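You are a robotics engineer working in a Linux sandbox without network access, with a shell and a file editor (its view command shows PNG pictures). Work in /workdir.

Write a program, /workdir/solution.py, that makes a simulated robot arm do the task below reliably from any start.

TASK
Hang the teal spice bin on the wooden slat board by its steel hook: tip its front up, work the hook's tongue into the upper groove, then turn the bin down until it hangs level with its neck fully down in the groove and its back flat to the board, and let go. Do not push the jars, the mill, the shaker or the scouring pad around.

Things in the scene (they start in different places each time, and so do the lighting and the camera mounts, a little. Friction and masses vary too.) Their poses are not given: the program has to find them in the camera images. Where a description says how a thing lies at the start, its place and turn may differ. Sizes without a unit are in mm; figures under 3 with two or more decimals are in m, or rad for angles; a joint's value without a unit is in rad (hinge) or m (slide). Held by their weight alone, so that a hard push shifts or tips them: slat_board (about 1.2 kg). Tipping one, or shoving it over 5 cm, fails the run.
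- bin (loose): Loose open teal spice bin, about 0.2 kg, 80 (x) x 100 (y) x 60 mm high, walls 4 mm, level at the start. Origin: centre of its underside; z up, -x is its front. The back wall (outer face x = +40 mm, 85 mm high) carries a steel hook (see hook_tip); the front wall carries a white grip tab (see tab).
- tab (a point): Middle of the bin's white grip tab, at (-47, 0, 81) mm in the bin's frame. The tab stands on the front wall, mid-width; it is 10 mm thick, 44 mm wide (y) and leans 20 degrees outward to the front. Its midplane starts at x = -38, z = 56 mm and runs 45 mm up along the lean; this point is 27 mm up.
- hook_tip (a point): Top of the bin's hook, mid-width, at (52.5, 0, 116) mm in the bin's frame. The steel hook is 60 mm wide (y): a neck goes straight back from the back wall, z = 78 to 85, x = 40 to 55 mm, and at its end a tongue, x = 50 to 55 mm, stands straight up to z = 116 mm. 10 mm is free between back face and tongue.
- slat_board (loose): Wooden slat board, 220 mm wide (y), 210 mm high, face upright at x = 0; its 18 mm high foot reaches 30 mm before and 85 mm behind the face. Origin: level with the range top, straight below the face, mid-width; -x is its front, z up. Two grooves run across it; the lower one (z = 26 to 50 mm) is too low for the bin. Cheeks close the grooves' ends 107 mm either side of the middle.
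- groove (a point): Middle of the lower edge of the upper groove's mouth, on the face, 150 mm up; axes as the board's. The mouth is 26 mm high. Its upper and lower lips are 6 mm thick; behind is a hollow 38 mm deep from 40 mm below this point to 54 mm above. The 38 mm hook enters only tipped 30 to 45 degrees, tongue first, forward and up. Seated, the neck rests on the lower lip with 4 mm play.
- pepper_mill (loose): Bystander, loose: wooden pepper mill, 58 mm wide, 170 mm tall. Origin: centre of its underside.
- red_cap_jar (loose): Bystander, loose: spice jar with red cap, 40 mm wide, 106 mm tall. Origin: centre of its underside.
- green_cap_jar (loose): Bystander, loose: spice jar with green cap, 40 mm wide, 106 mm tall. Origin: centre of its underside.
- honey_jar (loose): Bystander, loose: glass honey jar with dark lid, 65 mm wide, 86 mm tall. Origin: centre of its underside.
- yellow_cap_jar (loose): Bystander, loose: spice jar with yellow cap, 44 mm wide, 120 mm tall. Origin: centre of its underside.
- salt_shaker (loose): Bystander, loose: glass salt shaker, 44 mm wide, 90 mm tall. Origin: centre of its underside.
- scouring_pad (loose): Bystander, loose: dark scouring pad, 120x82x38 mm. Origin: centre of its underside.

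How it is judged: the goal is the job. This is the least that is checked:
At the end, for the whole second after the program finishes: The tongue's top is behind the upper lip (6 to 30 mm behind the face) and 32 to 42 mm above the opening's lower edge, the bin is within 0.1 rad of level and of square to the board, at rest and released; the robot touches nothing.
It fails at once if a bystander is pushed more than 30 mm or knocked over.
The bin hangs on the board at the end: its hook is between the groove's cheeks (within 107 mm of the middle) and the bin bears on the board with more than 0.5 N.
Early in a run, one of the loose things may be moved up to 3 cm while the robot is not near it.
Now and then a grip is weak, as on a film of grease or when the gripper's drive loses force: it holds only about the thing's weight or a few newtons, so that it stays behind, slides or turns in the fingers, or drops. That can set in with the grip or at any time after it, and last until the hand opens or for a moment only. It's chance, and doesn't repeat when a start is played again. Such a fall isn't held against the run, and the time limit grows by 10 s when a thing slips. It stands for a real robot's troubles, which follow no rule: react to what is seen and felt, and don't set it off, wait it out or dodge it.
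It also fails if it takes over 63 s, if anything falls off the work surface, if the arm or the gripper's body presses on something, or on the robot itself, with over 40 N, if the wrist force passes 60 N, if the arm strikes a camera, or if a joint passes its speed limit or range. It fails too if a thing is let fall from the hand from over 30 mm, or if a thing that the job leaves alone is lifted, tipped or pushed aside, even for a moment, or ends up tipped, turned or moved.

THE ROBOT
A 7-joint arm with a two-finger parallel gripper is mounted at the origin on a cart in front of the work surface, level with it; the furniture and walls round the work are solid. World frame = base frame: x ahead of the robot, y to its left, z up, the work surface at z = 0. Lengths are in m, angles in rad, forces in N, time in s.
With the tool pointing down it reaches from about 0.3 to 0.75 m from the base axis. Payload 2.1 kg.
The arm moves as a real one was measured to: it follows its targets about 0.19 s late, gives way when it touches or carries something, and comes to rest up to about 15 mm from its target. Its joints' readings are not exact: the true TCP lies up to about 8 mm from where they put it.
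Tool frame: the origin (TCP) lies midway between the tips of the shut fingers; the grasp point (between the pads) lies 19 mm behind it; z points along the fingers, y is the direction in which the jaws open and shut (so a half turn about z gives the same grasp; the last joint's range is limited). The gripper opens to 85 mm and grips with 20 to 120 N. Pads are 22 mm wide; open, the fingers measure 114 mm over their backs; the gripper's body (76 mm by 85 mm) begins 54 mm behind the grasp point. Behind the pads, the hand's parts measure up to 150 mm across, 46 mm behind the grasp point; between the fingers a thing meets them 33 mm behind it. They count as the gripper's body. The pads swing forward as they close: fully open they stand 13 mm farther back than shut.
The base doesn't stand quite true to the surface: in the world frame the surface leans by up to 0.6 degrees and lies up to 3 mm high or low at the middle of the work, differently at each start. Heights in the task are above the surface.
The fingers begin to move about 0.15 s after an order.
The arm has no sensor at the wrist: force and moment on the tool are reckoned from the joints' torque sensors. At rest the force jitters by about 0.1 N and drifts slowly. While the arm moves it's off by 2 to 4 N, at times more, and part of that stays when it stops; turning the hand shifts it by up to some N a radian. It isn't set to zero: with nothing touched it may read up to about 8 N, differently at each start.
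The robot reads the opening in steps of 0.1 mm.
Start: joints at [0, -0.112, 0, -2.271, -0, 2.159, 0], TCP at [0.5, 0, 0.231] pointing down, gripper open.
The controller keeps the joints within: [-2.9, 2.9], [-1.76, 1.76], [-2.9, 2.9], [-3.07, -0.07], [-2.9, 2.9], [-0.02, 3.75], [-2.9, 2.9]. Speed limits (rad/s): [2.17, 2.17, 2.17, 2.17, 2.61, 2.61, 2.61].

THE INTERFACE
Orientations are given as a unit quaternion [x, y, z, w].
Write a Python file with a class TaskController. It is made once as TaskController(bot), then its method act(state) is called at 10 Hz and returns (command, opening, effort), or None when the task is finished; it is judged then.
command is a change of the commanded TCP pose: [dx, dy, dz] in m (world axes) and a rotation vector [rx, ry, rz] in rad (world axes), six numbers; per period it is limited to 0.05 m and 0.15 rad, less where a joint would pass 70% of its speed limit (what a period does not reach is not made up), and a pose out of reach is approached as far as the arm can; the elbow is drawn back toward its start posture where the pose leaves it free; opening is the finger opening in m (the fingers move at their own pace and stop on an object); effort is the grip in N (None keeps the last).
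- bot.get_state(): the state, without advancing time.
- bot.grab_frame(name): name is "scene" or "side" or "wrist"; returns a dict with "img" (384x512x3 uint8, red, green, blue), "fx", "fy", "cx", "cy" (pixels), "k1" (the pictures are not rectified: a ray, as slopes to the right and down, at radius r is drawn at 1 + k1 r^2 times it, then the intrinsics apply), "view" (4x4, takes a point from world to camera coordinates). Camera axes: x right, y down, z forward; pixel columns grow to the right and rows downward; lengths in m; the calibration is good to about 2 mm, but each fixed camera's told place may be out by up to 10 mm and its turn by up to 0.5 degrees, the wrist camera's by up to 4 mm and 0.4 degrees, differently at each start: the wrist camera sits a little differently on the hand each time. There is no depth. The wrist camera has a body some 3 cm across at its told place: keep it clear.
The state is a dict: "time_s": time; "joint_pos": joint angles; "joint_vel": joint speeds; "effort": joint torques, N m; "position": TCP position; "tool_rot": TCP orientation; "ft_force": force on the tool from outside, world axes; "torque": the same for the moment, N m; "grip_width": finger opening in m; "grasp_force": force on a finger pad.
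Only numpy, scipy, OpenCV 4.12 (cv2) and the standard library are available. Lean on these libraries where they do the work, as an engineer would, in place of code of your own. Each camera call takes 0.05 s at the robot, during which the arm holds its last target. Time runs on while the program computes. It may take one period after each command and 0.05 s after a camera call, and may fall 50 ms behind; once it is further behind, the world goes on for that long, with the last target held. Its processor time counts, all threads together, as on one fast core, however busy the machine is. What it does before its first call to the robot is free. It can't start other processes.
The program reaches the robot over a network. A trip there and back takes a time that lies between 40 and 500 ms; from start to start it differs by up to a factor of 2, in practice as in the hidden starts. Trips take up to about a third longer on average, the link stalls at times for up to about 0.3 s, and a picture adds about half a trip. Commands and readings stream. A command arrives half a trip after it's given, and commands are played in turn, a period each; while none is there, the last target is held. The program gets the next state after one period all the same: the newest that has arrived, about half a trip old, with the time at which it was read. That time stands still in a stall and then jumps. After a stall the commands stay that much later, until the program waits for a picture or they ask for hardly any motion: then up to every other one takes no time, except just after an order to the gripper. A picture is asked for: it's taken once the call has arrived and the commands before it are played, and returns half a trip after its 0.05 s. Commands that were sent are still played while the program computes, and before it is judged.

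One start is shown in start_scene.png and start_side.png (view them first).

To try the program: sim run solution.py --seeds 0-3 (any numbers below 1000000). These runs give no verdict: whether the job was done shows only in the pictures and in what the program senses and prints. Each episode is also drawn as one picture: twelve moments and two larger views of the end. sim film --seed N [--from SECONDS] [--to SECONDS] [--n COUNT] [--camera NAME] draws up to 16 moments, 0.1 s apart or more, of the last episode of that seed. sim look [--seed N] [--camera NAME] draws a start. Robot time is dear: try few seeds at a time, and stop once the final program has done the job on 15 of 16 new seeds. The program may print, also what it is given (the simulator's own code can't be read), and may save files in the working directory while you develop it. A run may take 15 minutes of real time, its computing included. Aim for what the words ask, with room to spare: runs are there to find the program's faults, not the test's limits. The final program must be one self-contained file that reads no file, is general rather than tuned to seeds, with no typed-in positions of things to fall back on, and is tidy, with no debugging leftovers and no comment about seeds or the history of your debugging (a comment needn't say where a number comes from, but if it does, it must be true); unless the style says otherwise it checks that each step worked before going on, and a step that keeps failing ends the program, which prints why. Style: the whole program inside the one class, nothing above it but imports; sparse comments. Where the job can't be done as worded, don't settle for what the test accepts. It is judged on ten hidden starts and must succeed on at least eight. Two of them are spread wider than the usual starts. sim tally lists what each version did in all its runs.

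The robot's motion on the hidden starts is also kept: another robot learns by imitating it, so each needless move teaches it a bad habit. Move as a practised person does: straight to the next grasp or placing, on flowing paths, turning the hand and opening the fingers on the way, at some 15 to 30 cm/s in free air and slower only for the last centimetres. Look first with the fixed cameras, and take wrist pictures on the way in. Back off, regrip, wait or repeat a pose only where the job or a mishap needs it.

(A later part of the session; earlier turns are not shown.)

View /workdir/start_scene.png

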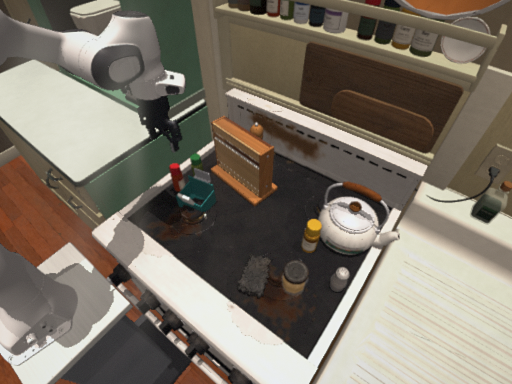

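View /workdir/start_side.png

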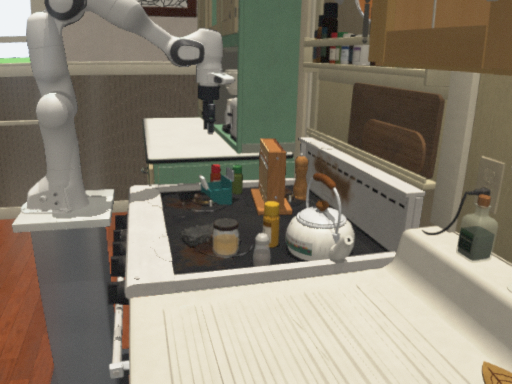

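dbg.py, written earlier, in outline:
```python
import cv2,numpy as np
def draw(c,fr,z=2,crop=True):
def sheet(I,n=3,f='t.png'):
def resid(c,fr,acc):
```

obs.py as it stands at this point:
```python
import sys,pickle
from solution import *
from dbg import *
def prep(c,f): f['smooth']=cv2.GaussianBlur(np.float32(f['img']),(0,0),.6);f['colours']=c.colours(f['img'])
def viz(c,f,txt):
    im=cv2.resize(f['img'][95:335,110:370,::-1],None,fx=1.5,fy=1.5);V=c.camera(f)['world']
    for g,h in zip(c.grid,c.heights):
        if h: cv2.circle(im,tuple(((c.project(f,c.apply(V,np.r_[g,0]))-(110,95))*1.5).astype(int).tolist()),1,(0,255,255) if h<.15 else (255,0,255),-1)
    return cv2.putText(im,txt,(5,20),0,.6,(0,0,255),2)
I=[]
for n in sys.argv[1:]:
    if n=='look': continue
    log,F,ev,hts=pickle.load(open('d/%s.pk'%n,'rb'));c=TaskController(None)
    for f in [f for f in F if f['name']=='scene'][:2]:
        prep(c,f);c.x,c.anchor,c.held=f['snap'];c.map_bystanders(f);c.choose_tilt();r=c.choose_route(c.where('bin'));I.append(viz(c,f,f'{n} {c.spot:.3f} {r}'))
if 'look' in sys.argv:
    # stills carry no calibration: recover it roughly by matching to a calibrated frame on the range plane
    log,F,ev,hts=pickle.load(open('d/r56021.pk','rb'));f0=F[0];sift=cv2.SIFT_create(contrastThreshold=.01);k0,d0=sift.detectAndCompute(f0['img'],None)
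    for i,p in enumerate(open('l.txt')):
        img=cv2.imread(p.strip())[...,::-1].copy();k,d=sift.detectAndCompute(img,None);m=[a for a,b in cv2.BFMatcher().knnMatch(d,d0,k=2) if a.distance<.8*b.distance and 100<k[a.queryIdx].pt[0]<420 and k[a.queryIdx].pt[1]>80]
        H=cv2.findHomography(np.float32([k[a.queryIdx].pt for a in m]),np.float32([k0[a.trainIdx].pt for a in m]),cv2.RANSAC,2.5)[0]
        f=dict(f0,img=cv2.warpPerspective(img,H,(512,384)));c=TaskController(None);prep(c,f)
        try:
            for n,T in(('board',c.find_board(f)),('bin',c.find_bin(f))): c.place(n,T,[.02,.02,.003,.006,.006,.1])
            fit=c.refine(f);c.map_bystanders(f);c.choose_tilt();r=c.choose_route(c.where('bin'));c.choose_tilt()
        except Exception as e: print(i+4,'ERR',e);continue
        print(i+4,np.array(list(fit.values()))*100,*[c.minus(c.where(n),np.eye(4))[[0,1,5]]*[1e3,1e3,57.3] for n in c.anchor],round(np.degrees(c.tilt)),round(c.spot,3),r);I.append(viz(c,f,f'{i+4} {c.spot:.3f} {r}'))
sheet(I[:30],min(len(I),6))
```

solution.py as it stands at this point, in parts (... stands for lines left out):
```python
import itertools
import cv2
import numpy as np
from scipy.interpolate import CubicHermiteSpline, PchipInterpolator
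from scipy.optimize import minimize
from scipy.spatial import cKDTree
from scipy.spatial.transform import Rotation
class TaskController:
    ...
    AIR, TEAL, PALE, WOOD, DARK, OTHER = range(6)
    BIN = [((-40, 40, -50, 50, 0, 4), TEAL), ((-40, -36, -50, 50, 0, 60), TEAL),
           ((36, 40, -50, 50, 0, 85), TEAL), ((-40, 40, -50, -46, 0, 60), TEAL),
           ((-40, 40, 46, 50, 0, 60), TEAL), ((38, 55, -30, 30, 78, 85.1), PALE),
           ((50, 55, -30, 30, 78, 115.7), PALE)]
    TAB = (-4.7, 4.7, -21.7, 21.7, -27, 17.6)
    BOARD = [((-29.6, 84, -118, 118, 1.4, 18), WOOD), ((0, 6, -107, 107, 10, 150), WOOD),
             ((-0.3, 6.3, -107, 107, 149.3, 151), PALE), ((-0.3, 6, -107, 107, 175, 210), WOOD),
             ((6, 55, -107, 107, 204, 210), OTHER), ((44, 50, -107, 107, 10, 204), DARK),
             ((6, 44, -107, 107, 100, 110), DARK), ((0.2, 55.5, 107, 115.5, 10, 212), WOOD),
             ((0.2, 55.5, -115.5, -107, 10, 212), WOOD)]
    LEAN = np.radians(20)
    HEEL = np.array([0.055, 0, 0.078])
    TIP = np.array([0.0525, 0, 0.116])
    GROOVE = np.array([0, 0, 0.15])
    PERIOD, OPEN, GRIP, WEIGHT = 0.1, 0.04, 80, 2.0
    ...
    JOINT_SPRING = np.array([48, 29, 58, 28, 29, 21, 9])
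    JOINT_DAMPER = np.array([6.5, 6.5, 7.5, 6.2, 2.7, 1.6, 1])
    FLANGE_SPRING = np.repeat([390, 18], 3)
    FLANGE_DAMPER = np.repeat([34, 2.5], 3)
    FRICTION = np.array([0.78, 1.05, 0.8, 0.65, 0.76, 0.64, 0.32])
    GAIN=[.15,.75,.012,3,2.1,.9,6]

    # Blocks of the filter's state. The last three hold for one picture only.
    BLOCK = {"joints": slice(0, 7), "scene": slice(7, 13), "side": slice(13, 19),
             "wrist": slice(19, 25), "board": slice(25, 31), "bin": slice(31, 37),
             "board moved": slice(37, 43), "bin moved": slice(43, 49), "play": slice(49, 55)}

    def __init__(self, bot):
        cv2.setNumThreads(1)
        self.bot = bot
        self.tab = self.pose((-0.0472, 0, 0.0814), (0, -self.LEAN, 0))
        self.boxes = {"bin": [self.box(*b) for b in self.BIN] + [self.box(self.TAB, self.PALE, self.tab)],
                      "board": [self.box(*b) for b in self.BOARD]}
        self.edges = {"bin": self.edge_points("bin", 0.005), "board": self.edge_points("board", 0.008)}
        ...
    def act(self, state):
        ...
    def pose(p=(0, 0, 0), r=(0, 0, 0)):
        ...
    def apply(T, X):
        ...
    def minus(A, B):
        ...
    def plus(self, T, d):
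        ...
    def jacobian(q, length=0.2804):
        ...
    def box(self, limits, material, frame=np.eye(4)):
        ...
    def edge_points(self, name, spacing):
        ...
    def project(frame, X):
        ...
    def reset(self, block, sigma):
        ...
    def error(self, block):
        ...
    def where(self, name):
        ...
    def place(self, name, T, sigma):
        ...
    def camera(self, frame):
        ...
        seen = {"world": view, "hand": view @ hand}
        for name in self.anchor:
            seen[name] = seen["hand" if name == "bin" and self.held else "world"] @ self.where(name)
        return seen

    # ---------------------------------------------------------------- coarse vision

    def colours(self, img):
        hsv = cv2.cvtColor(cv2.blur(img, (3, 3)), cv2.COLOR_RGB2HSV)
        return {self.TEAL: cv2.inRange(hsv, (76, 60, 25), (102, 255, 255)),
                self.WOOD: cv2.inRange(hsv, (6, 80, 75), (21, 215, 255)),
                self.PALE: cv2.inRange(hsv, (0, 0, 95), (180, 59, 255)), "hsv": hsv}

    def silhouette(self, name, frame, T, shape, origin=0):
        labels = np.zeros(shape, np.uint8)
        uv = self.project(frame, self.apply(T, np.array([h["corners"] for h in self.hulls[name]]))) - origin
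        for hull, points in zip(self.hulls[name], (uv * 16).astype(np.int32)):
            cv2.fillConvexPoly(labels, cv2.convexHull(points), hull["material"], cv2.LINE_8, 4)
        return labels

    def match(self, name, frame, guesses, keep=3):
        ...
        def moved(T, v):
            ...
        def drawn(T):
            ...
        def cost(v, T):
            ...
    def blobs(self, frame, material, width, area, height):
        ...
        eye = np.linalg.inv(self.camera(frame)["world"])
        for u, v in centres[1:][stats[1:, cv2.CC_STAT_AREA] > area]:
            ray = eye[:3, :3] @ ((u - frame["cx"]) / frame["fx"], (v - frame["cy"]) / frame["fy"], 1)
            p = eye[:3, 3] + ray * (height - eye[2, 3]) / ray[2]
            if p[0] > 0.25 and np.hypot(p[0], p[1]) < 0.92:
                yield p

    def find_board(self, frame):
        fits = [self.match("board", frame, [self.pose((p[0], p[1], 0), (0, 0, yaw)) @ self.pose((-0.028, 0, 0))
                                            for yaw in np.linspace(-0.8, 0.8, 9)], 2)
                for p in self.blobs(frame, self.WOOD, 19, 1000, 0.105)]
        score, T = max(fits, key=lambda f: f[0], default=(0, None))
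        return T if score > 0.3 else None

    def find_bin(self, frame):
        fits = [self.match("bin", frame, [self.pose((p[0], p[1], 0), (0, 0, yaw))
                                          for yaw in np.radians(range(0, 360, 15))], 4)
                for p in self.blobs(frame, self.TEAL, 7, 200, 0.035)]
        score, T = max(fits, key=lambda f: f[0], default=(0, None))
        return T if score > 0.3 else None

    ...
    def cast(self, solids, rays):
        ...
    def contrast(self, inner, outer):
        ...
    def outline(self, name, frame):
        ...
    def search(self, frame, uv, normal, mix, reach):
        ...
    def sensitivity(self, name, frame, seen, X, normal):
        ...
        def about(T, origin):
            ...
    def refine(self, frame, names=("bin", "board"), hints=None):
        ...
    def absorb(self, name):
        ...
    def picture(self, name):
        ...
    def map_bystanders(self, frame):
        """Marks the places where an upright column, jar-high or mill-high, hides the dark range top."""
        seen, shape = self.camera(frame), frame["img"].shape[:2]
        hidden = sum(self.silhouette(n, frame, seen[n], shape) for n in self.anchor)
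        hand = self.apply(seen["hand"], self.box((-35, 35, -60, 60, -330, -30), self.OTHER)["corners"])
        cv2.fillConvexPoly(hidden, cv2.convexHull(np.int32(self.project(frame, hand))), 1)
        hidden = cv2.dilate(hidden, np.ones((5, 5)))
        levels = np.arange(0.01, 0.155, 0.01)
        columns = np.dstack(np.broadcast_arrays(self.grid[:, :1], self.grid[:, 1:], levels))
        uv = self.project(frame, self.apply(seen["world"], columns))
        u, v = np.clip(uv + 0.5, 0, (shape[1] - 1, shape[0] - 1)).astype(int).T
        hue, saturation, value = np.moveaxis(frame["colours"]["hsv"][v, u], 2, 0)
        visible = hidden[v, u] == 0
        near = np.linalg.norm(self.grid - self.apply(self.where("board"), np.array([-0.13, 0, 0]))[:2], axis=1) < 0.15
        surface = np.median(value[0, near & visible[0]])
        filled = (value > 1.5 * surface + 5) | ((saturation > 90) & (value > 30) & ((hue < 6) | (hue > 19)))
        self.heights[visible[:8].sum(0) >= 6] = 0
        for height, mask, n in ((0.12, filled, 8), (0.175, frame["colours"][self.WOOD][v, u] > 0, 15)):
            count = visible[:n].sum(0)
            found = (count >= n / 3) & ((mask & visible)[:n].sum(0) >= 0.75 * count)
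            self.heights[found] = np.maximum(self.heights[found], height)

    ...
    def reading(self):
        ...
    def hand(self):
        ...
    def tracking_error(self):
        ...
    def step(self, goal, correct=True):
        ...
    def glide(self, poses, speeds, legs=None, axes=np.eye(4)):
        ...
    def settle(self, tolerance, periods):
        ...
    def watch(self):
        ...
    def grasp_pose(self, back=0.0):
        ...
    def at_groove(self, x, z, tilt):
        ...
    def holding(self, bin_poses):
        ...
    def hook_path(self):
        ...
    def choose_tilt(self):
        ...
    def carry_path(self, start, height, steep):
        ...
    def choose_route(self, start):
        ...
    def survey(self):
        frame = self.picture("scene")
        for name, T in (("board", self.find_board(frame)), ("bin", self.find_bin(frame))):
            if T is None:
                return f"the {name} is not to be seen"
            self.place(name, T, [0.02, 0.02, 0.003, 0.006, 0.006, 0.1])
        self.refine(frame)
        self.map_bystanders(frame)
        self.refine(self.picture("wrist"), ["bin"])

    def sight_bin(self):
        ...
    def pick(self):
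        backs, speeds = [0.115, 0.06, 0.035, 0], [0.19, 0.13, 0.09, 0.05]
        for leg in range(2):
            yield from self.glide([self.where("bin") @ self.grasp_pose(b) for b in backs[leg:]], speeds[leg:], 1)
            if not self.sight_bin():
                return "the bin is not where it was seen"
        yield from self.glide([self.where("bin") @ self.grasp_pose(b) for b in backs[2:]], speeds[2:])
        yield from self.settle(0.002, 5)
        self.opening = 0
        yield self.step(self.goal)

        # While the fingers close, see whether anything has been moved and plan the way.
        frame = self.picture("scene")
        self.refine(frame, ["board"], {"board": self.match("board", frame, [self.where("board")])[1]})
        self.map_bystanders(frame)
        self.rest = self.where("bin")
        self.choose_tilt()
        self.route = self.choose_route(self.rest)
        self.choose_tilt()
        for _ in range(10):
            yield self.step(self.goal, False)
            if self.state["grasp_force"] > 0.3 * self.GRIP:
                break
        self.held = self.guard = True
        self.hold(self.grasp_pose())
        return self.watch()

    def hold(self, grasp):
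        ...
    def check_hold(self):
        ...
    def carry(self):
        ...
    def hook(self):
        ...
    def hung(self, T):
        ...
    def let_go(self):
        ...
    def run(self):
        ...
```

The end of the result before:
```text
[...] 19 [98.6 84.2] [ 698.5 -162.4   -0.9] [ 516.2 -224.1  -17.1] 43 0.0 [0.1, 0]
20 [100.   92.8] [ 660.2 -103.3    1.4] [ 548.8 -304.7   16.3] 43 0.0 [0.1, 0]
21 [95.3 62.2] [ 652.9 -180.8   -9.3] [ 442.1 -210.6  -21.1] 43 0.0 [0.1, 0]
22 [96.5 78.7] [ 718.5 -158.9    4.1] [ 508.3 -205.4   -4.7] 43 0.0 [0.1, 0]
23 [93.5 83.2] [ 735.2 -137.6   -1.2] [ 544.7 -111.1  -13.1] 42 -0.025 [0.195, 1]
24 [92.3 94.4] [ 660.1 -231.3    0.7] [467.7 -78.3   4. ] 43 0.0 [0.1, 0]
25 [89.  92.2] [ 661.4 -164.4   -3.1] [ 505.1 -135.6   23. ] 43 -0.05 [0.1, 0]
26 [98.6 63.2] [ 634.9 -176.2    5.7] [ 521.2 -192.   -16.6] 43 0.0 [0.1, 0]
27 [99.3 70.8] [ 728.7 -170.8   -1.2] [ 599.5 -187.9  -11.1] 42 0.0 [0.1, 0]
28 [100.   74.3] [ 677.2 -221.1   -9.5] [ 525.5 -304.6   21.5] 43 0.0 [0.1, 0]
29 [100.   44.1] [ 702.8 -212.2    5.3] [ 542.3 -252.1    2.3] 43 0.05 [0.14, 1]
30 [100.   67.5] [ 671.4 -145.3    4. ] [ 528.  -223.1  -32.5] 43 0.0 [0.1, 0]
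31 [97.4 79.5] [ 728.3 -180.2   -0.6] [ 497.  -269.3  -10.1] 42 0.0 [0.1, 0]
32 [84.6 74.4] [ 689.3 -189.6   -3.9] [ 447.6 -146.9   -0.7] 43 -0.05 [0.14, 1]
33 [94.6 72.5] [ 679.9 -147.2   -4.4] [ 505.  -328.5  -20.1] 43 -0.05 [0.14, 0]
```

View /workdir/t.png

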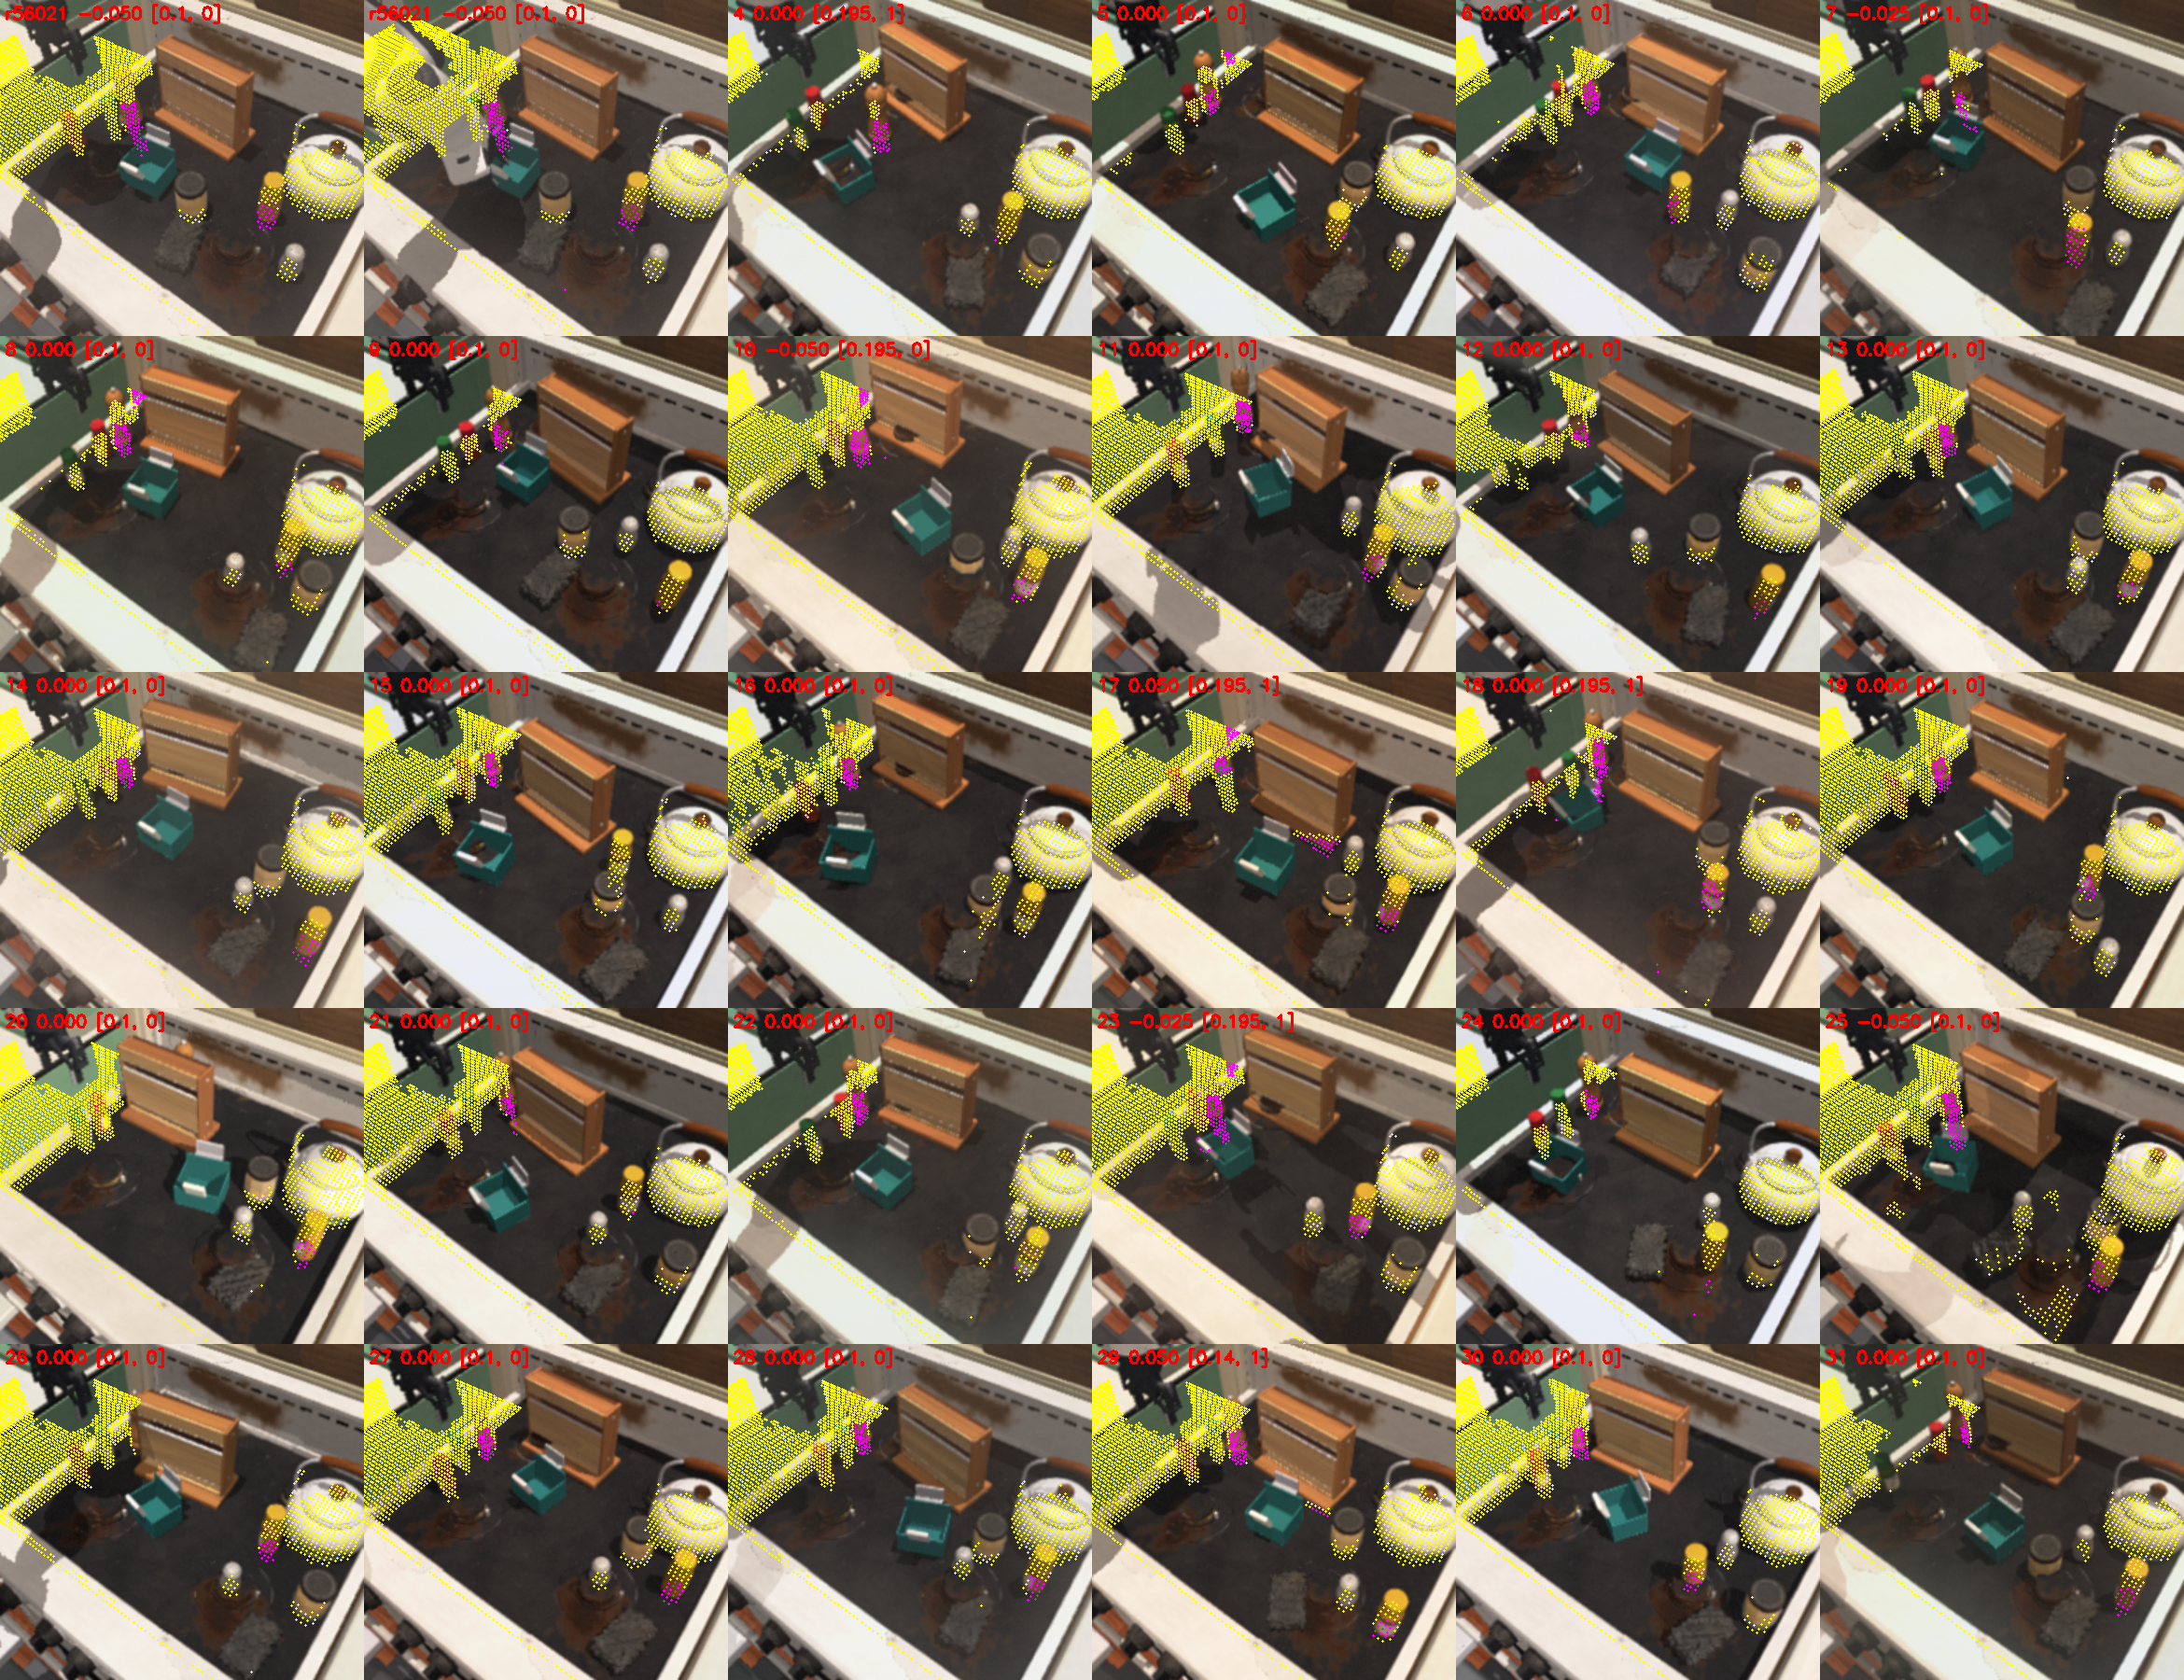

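```bash
cd /workdir; python3 - <<'E'
s=open('solution.py').read()
def sub(a,b,new):
    global s
    i=s.index(a);j=s.index(b,i);s=s[:i]+new+s[j:]
sub("    def colours(","    def silhouette",'''    def colours(self, img):
        img = cv2.blur(img, (3, 3))
        hsv = cv2.cvtColor(img, cv2.COLOR_RGB2HSV)
        return {self.TEAL: cv2.inRange(hsv, (76, 60, 25), (102, 255, 255)),
                self.WOOD: cv2.inRange(hsv, (6, 80, 65), (21, 215, 255)),
                self.PALE: cv2.inRange(hsv, (0, 0, 95), (180, 59, 255)), "hsv": hsv}

''')
sub("    def find_board(","    def find_bin",'''    def adopt(self, name, frame, guesses, sigma):
        """Fits each guess to the picture's edges and keeps the best, if it is any good."""
        before = self.x.copy(), self.P.copy(), dict(self.anchor)
        best, kept = 0.45, before
        for T in guesses:
            for _ in range(2):
                self.x, self.P, self.anchor = (item.copy() for item in before)
                self.place(name, T, sigma)
                fit = self.refine(frame, [name])[name]
                T = self.where(name)
            if fit > best:
                best, kept = fit, (self.x, self.P, self.anchor)
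            if fit > 0.9:
                break
        self.x, self.P, self.anchor = kept
        return kept is not before

    def find_board(self, frame):
        fits = [self.match("board", frame, [self.pose((p[0], p[1], 0), (0, 0, yaw)) @ self.pose((-0.028, 0, 0))
                                            for yaw in np.linspace(-0.8, 0.8, 9)], 2)
                for p in self.blobs(frame, self.WOOD, 19, 1000, 0.105)]
        guesses = [T @ self.pose(r=(0, 0, turn)) for score, T in sorted(fits, key=lambda f: -f[0])[:2]
                   if score > 0.3 for turn in (0, -0.15, 0.15, -0.3, 0.3, -0.5, 0.5)]
        return self.adopt("board", frame, guesses, self.STANDING)

''')
sub("        score, T = max(fits","    # ------",'''        return self.adopt("bin", frame, [T for score, T in fits if score > 0.2], self.STANDING)

''')
s=s.replace('''"play": slice(49, 55)}
''','''"play": slice(49, 55)}
    STANDING = [0.02, 0.02, 0.003, 0.006, 0.006, 0.1]
''')
sub("        for name, T in ((\"board\", self.find","        self.map_bystanders",'''        if not (self.find_bin(frame) and self.find_board(frame)):
            return "the bin or the board is not to be seen"
''')
sub("        hand = self.apply(seen[\"hand\"], self.box((-35","        columns =",'''        for limits in ((-35, 35, -60, 60, -170, -30), (-80, 120, -80, 80, -400, -150)):
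            hand = self.apply(seen["hand"], self.box(limits, self.OTHER)["corners"])
            cv2.fillConvexPoly(hidden, cv2.convexHull(np.int32(self.project(frame, hand))), 1)
        hidden = cv2.dilate(hidden, np.ones((5, 5)))
        levels = np.r_[np.arange(0.01, 0.155, 0.01), 0.22]
''')
sub("        surface = np.median","    # ------",'''        surface = np.percentile(value[0, near & visible[0]], 60)
        filled = (value > 1.4 * surface + 10) | ((saturation > 90) & (value > 30) & ((hue < 6) | (hue > 19)))
        wooden = (frame["colours"][self.WOOD][v, u] > 0) & (hue < 19) & visible

        def covered(mask, n, share):
            count = visible[:n].sum(0)
            return (count >= n / 3) & ((mask & visible)[:n].sum(0) >= share * count)

        self.heights[visible[:7].all(0)] = 0
        self.heights = np.maximum(self.heights, 0.12 * covered(filled, 7, 0.7))
        self.heights[covered(wooden, 15, 0.85) & (visible[0] | ~wooden[-1])] = 0.175
        local = self.apply(np.linalg.inv(self.where("bin")), columns[:, 0])
        self.heights[np.all(np.abs(local[:, :2]) < (0.055, 0.065), axis=1)] = 0

''')
open('solution.py','w').write(s)
s=open('obs.py').read()
s=s.replace("for n,T in(('board',c.find_board(f)),('bin',c.find_bin(f))): c.place(n,T,[.02,.02,.003,.006,.006,.1])","import time;t=time.time();assert c.find_bin(f) and c.find_board(f);t=time.time()-t").replace("print(i+4,np","print(i+4,round(t,2),np")
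open('obs.py','w').write(s)
E
OMP_NUM_THREADS=1 python3 obs.py r56021 look
```

View /workdir/t.png

```text
4 0.15 [90.8 65.3] [ 450.8 -151.1  -18.8] [ 714.  -139.7   -9.5] 43 0.0 [0.195, 1]
5 0.15 [93.7 75.2] [ 452.3 -303.1  -21.6] [ 684.5 -230.9   -4.1] 43 0.0 [0.1, 0]
6 0.14 [95.  77.6] [ 579.1 -268.6   -2. ] [ 706.4 -214.7   -2.2] 43 0.0 [0.1, 0]
7 0.05 [94.3 93.2] [ 542.8 -123.7    7.6] [ 661.9 -231.6   -5.7] 43 0.0 [0.1, 0]
8 0.15 [98.8 83.2] [ 540.5 -165.7    6.8] [ 703.5 -140.3    8. ] 43 0.0 [0.1, 0]
9 0.14 [99.3 77.2] [ 587.4 -153.3   -2.6] [ 683.9 -228.9   -9.2] 43 0.0 [0.1, 0]
10 0.06 [100.   95.8] [ 518.  -304.5  -16.3] [ 731.5 -111.1   -0.5] 42 -0.05 [0.195, 0]
11 0.07 [99.1 92.7] [ 578.1 -208.9  -30.7] [ 700.3 -186.3  -10.5] 43 0.0 [0.1, 0]
12 0.14 [92.5 67. ] [ 507.6 -162.1  -14.1] [ 661.8 -160.1   -6. ] 43 0.0 [0.1, 0]
13 0.14 [99.2 84.4] [ 536.7 -213.7  -21.6] [ 658.7 -185.8   -4.7] 43 0.0 [0.1, 0]
14 0.14 [100.   81.2] [ 546.  -201.9   -1.4] [ 710.3 -140.8    8.8] 43 0.0 [0.1, 0]
15 0.15 [91.9 75.8] [ 436.2 -170.    10.9] [ 630.  -219.2   -8.8] 43 0.0 [0.1, 0]
16 0.16 [95.9 88.4] [ 432.2 -170.5   26.1] [ 720.1 -125.4   -3.1] 43 0.0 [0.1, 0]
17 0.15 [100.  47.] [ 487.  -271.2    5.5] [ 666.7 -231.2    5.3] 43 0.0 [0.1, 0]
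18 0.15 [81.3 74.6] [536.8 -74.9 -16.3] [ 689.1 -214.9   -2. ] 43 -0.05 [0.1, 0]
19 0.14 [98.6 87.5] [ 514.  -225.6  -17.1] [ 697.1 -163.2   -1. ] 43 0.0 [0.1, 0]
20 0.06 [100.   96.4] [ 547.6 -306.4   16.4] [ 658.8 -104.6    1.5] 43 0.0 [0.1, 0]
21 0.14 [95.3 63. ] [ 442.2 -212.4  -21. ] [ 652.8 -182.2   -9.2] 43 0.0 [0.1, 0]
22 0.14 [97.9 84.4] [ 506.1 -208.3   -4.6] [ 718.8 -160.1    4.1] 43 0.0 [0.1, 0]
23 0.14 [93.5 83.2] [ 542.1 -113.7  -13. ] [ 733.2 -139.2   -1.1] 42 -0.025 [0.1, 0]
24 0.06 [91.6 94.5] [468.4 -77.6   4.1] [ 659.  -232.4    1. ] 43 0.0 [0.1, 0]
25 0.06 [88.5 92.2] [ 504.  -136.7   23.1] [ 659.3 -165.8   -3.2] 43 -0.025 [0.1, 0]
26 0.15 [98.6 66.1] [ 520.6 -194.7  -16.4] [ 635.7 -178.3    5.9] 43 0.0 [0.1, 0]
27 0.15 [99.3 72.9] [ 597.7 -191.1  -11. ] [ 728.9 -172.3   -1. ] 42 0.0 [0.1, 0]
28 0.15 [100.   76.2] [ 524.9 -306.2   21.6] [ 675.6 -222.6   -9.4] 43 0.0 [0.1, 0]
29 0.15 [98.7 57.1] [ 539.8 -253.     2.2] [ 687.3 -215.6   -0.1] 43 0.0 [0.1, 0]
30 0.14 [100.   68.4] [ 526.  -226.3  -32.6] [ 669.8 -147.7    4.1] 43 0.0 [0.1, 0]
31 0.14 [97.3 88.5] [ 493.9 -272.2   -9.8] [ 727.2 -181.7   -0.2] 42 0.0 [0.1, 0]
32 0.14 [85.2 77.7] [ 443.9 -152.7   -1. ] [ 688.  -192.    -3.8] 43 -0.025 [0.14, 1]
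33 0.14 [95.3 70. ] [ 504.4 -330.3  -20. ] [ 679.6 -148.4   -4.3] 43 -0.05 [0.14, 0]
```

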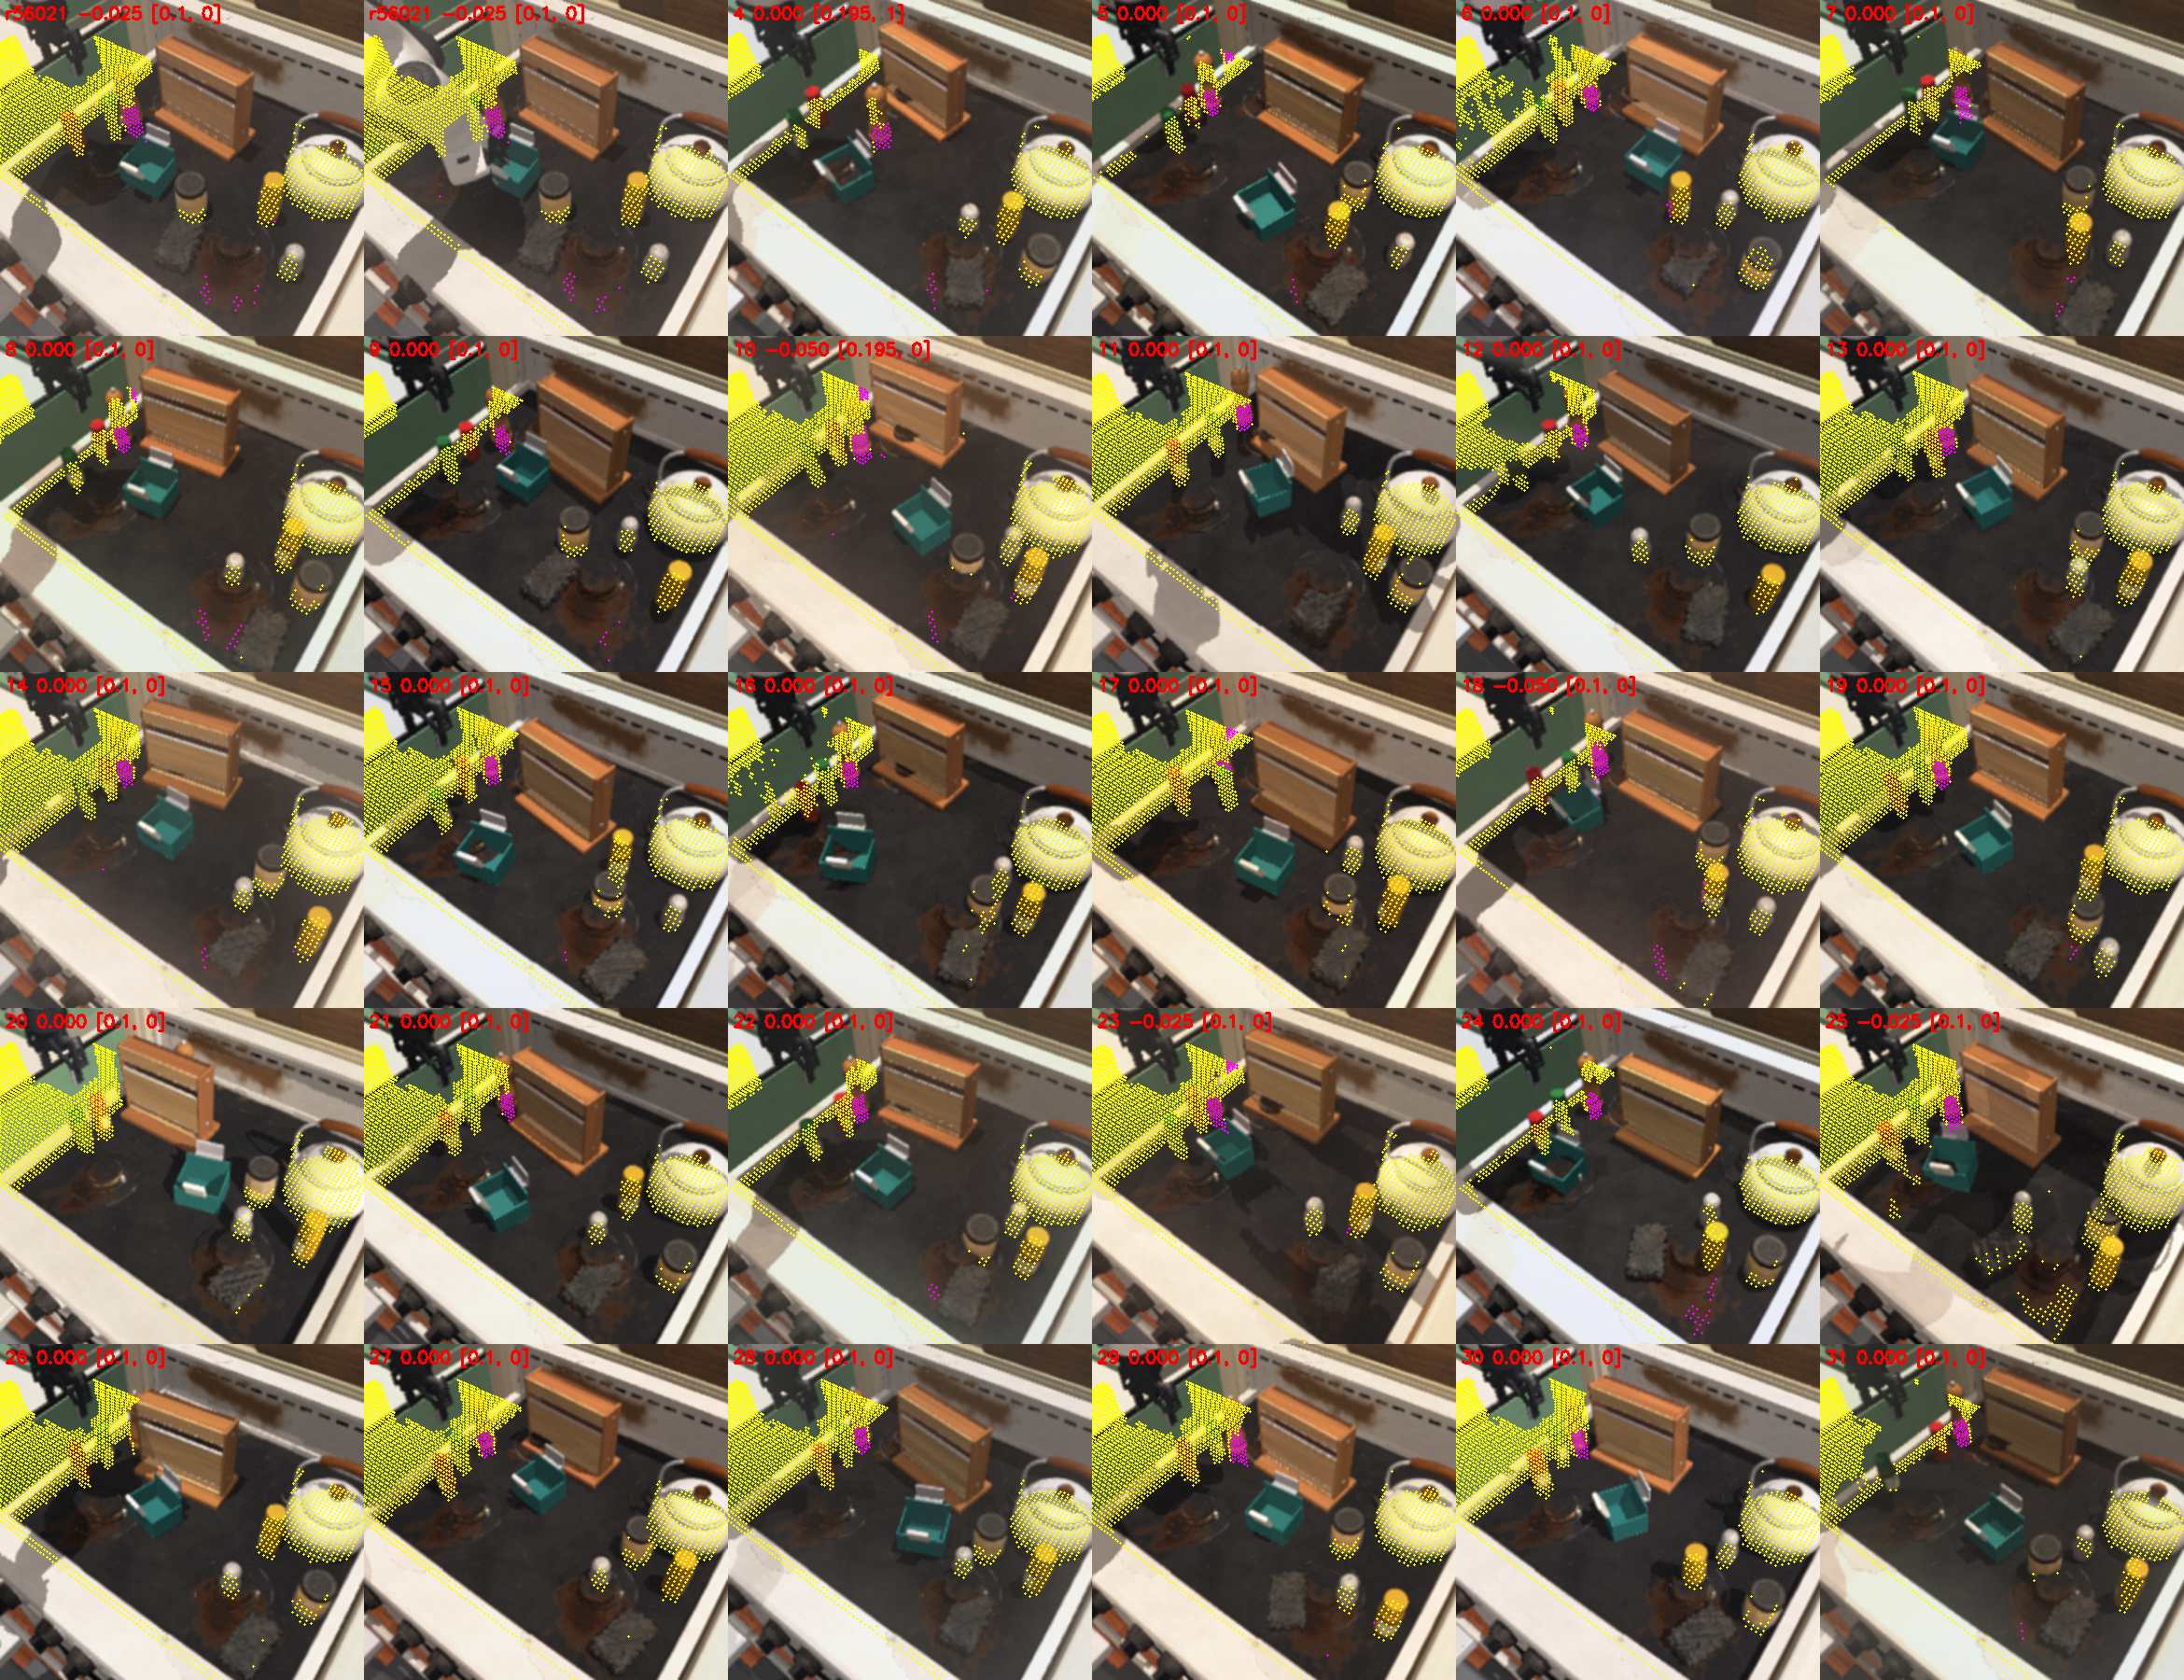

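```bash
cd /workdir; cat > mk.py <<'E'
import pickle
from solution import *
log,F,ev,hts=pickle.load(open('d/r56021.pk','rb'));f0=F[0];sift=cv2.SIFT_create(contrastThreshold=.01);k0,d0=sift.detectAndCompute(f0['img'],None);O={}
for i,p in enumerate(open('l.txt')):
    img=cv2.imread(p.strip())[...,::-1].copy();k,d=sift.detectAndCompute(img,None);m=[a for a,b in cv2.BFMatcher().knnMatch(d,d0,k=2) if a.distance<.8*b.distance and 100<k[a.queryIdx].pt[0]<420 and k[a.queryIdx].pt[1]>80]
    H=cv2.findHomography(np.float32([k[a.queryIdx].pt for a in m]),np.float32([k0[a.trainIdx].pt for a in m]),cv2.RANSAC,2.5)[0]
    O[i+4]=dict(f0,img=cv2.warpPerspective(img,H,(512,384),flags=cv2.INTER_CUBIC))
pickle.dump(O,open('d/stills.pk','wb'))
E
python3 mk.py; cat > t5.py <<'E'
import pickle,sys
from solution import *
from dbg import *
O=pickle.load(open('d/stills.pk','rb'));I=[];R=[]
for s,f in O.items():
    c=TaskController(None);f['smooth']=cv2.GaussianBlur(np.float32(f['img']),(0,0),.6);f['colours']=c.colours(f['img'])
    assert c.find_bin(f) and c.find_board(f),s;R.append((s,int(100*c.refine(f)['board']),round(c.minus(c.where('board'),np.eye(4))[5]*57.3)))
    if s in(17,29,21,26,12,4): I.append(draw(c,f,2.5)[100:750,300:950])
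print(R);sheet(I)
E
OMP_NUM_THREADS=1 python3 t5.py
```

View /workdir/t.png

```text
[(4, 64, -9), (5, 73, -4), (6, 73, -2), (7, 93, -6), (8, 83, 8), (9, 80, -9), (10, 96, -1), (11, 92, -10), (12, 66, -6), (13, 49, 1), (14, 82, 9), (15, 75, -9), (16, 89, -3), (17, 50, 5), (18, 74, -2), (19, 88, -1), (20, 97, 1), (21, 62, -9), (22, 85, 4), (23, 83, -1), (24, 95, 1), (25, 93, -3), (26, 68, 6), (27, 73, -1), (28, 76, -9), (29, 56, 0), (30, 71, 4), (31, 90, 0), (32, 77, -4), (33, 74, -4)]
```

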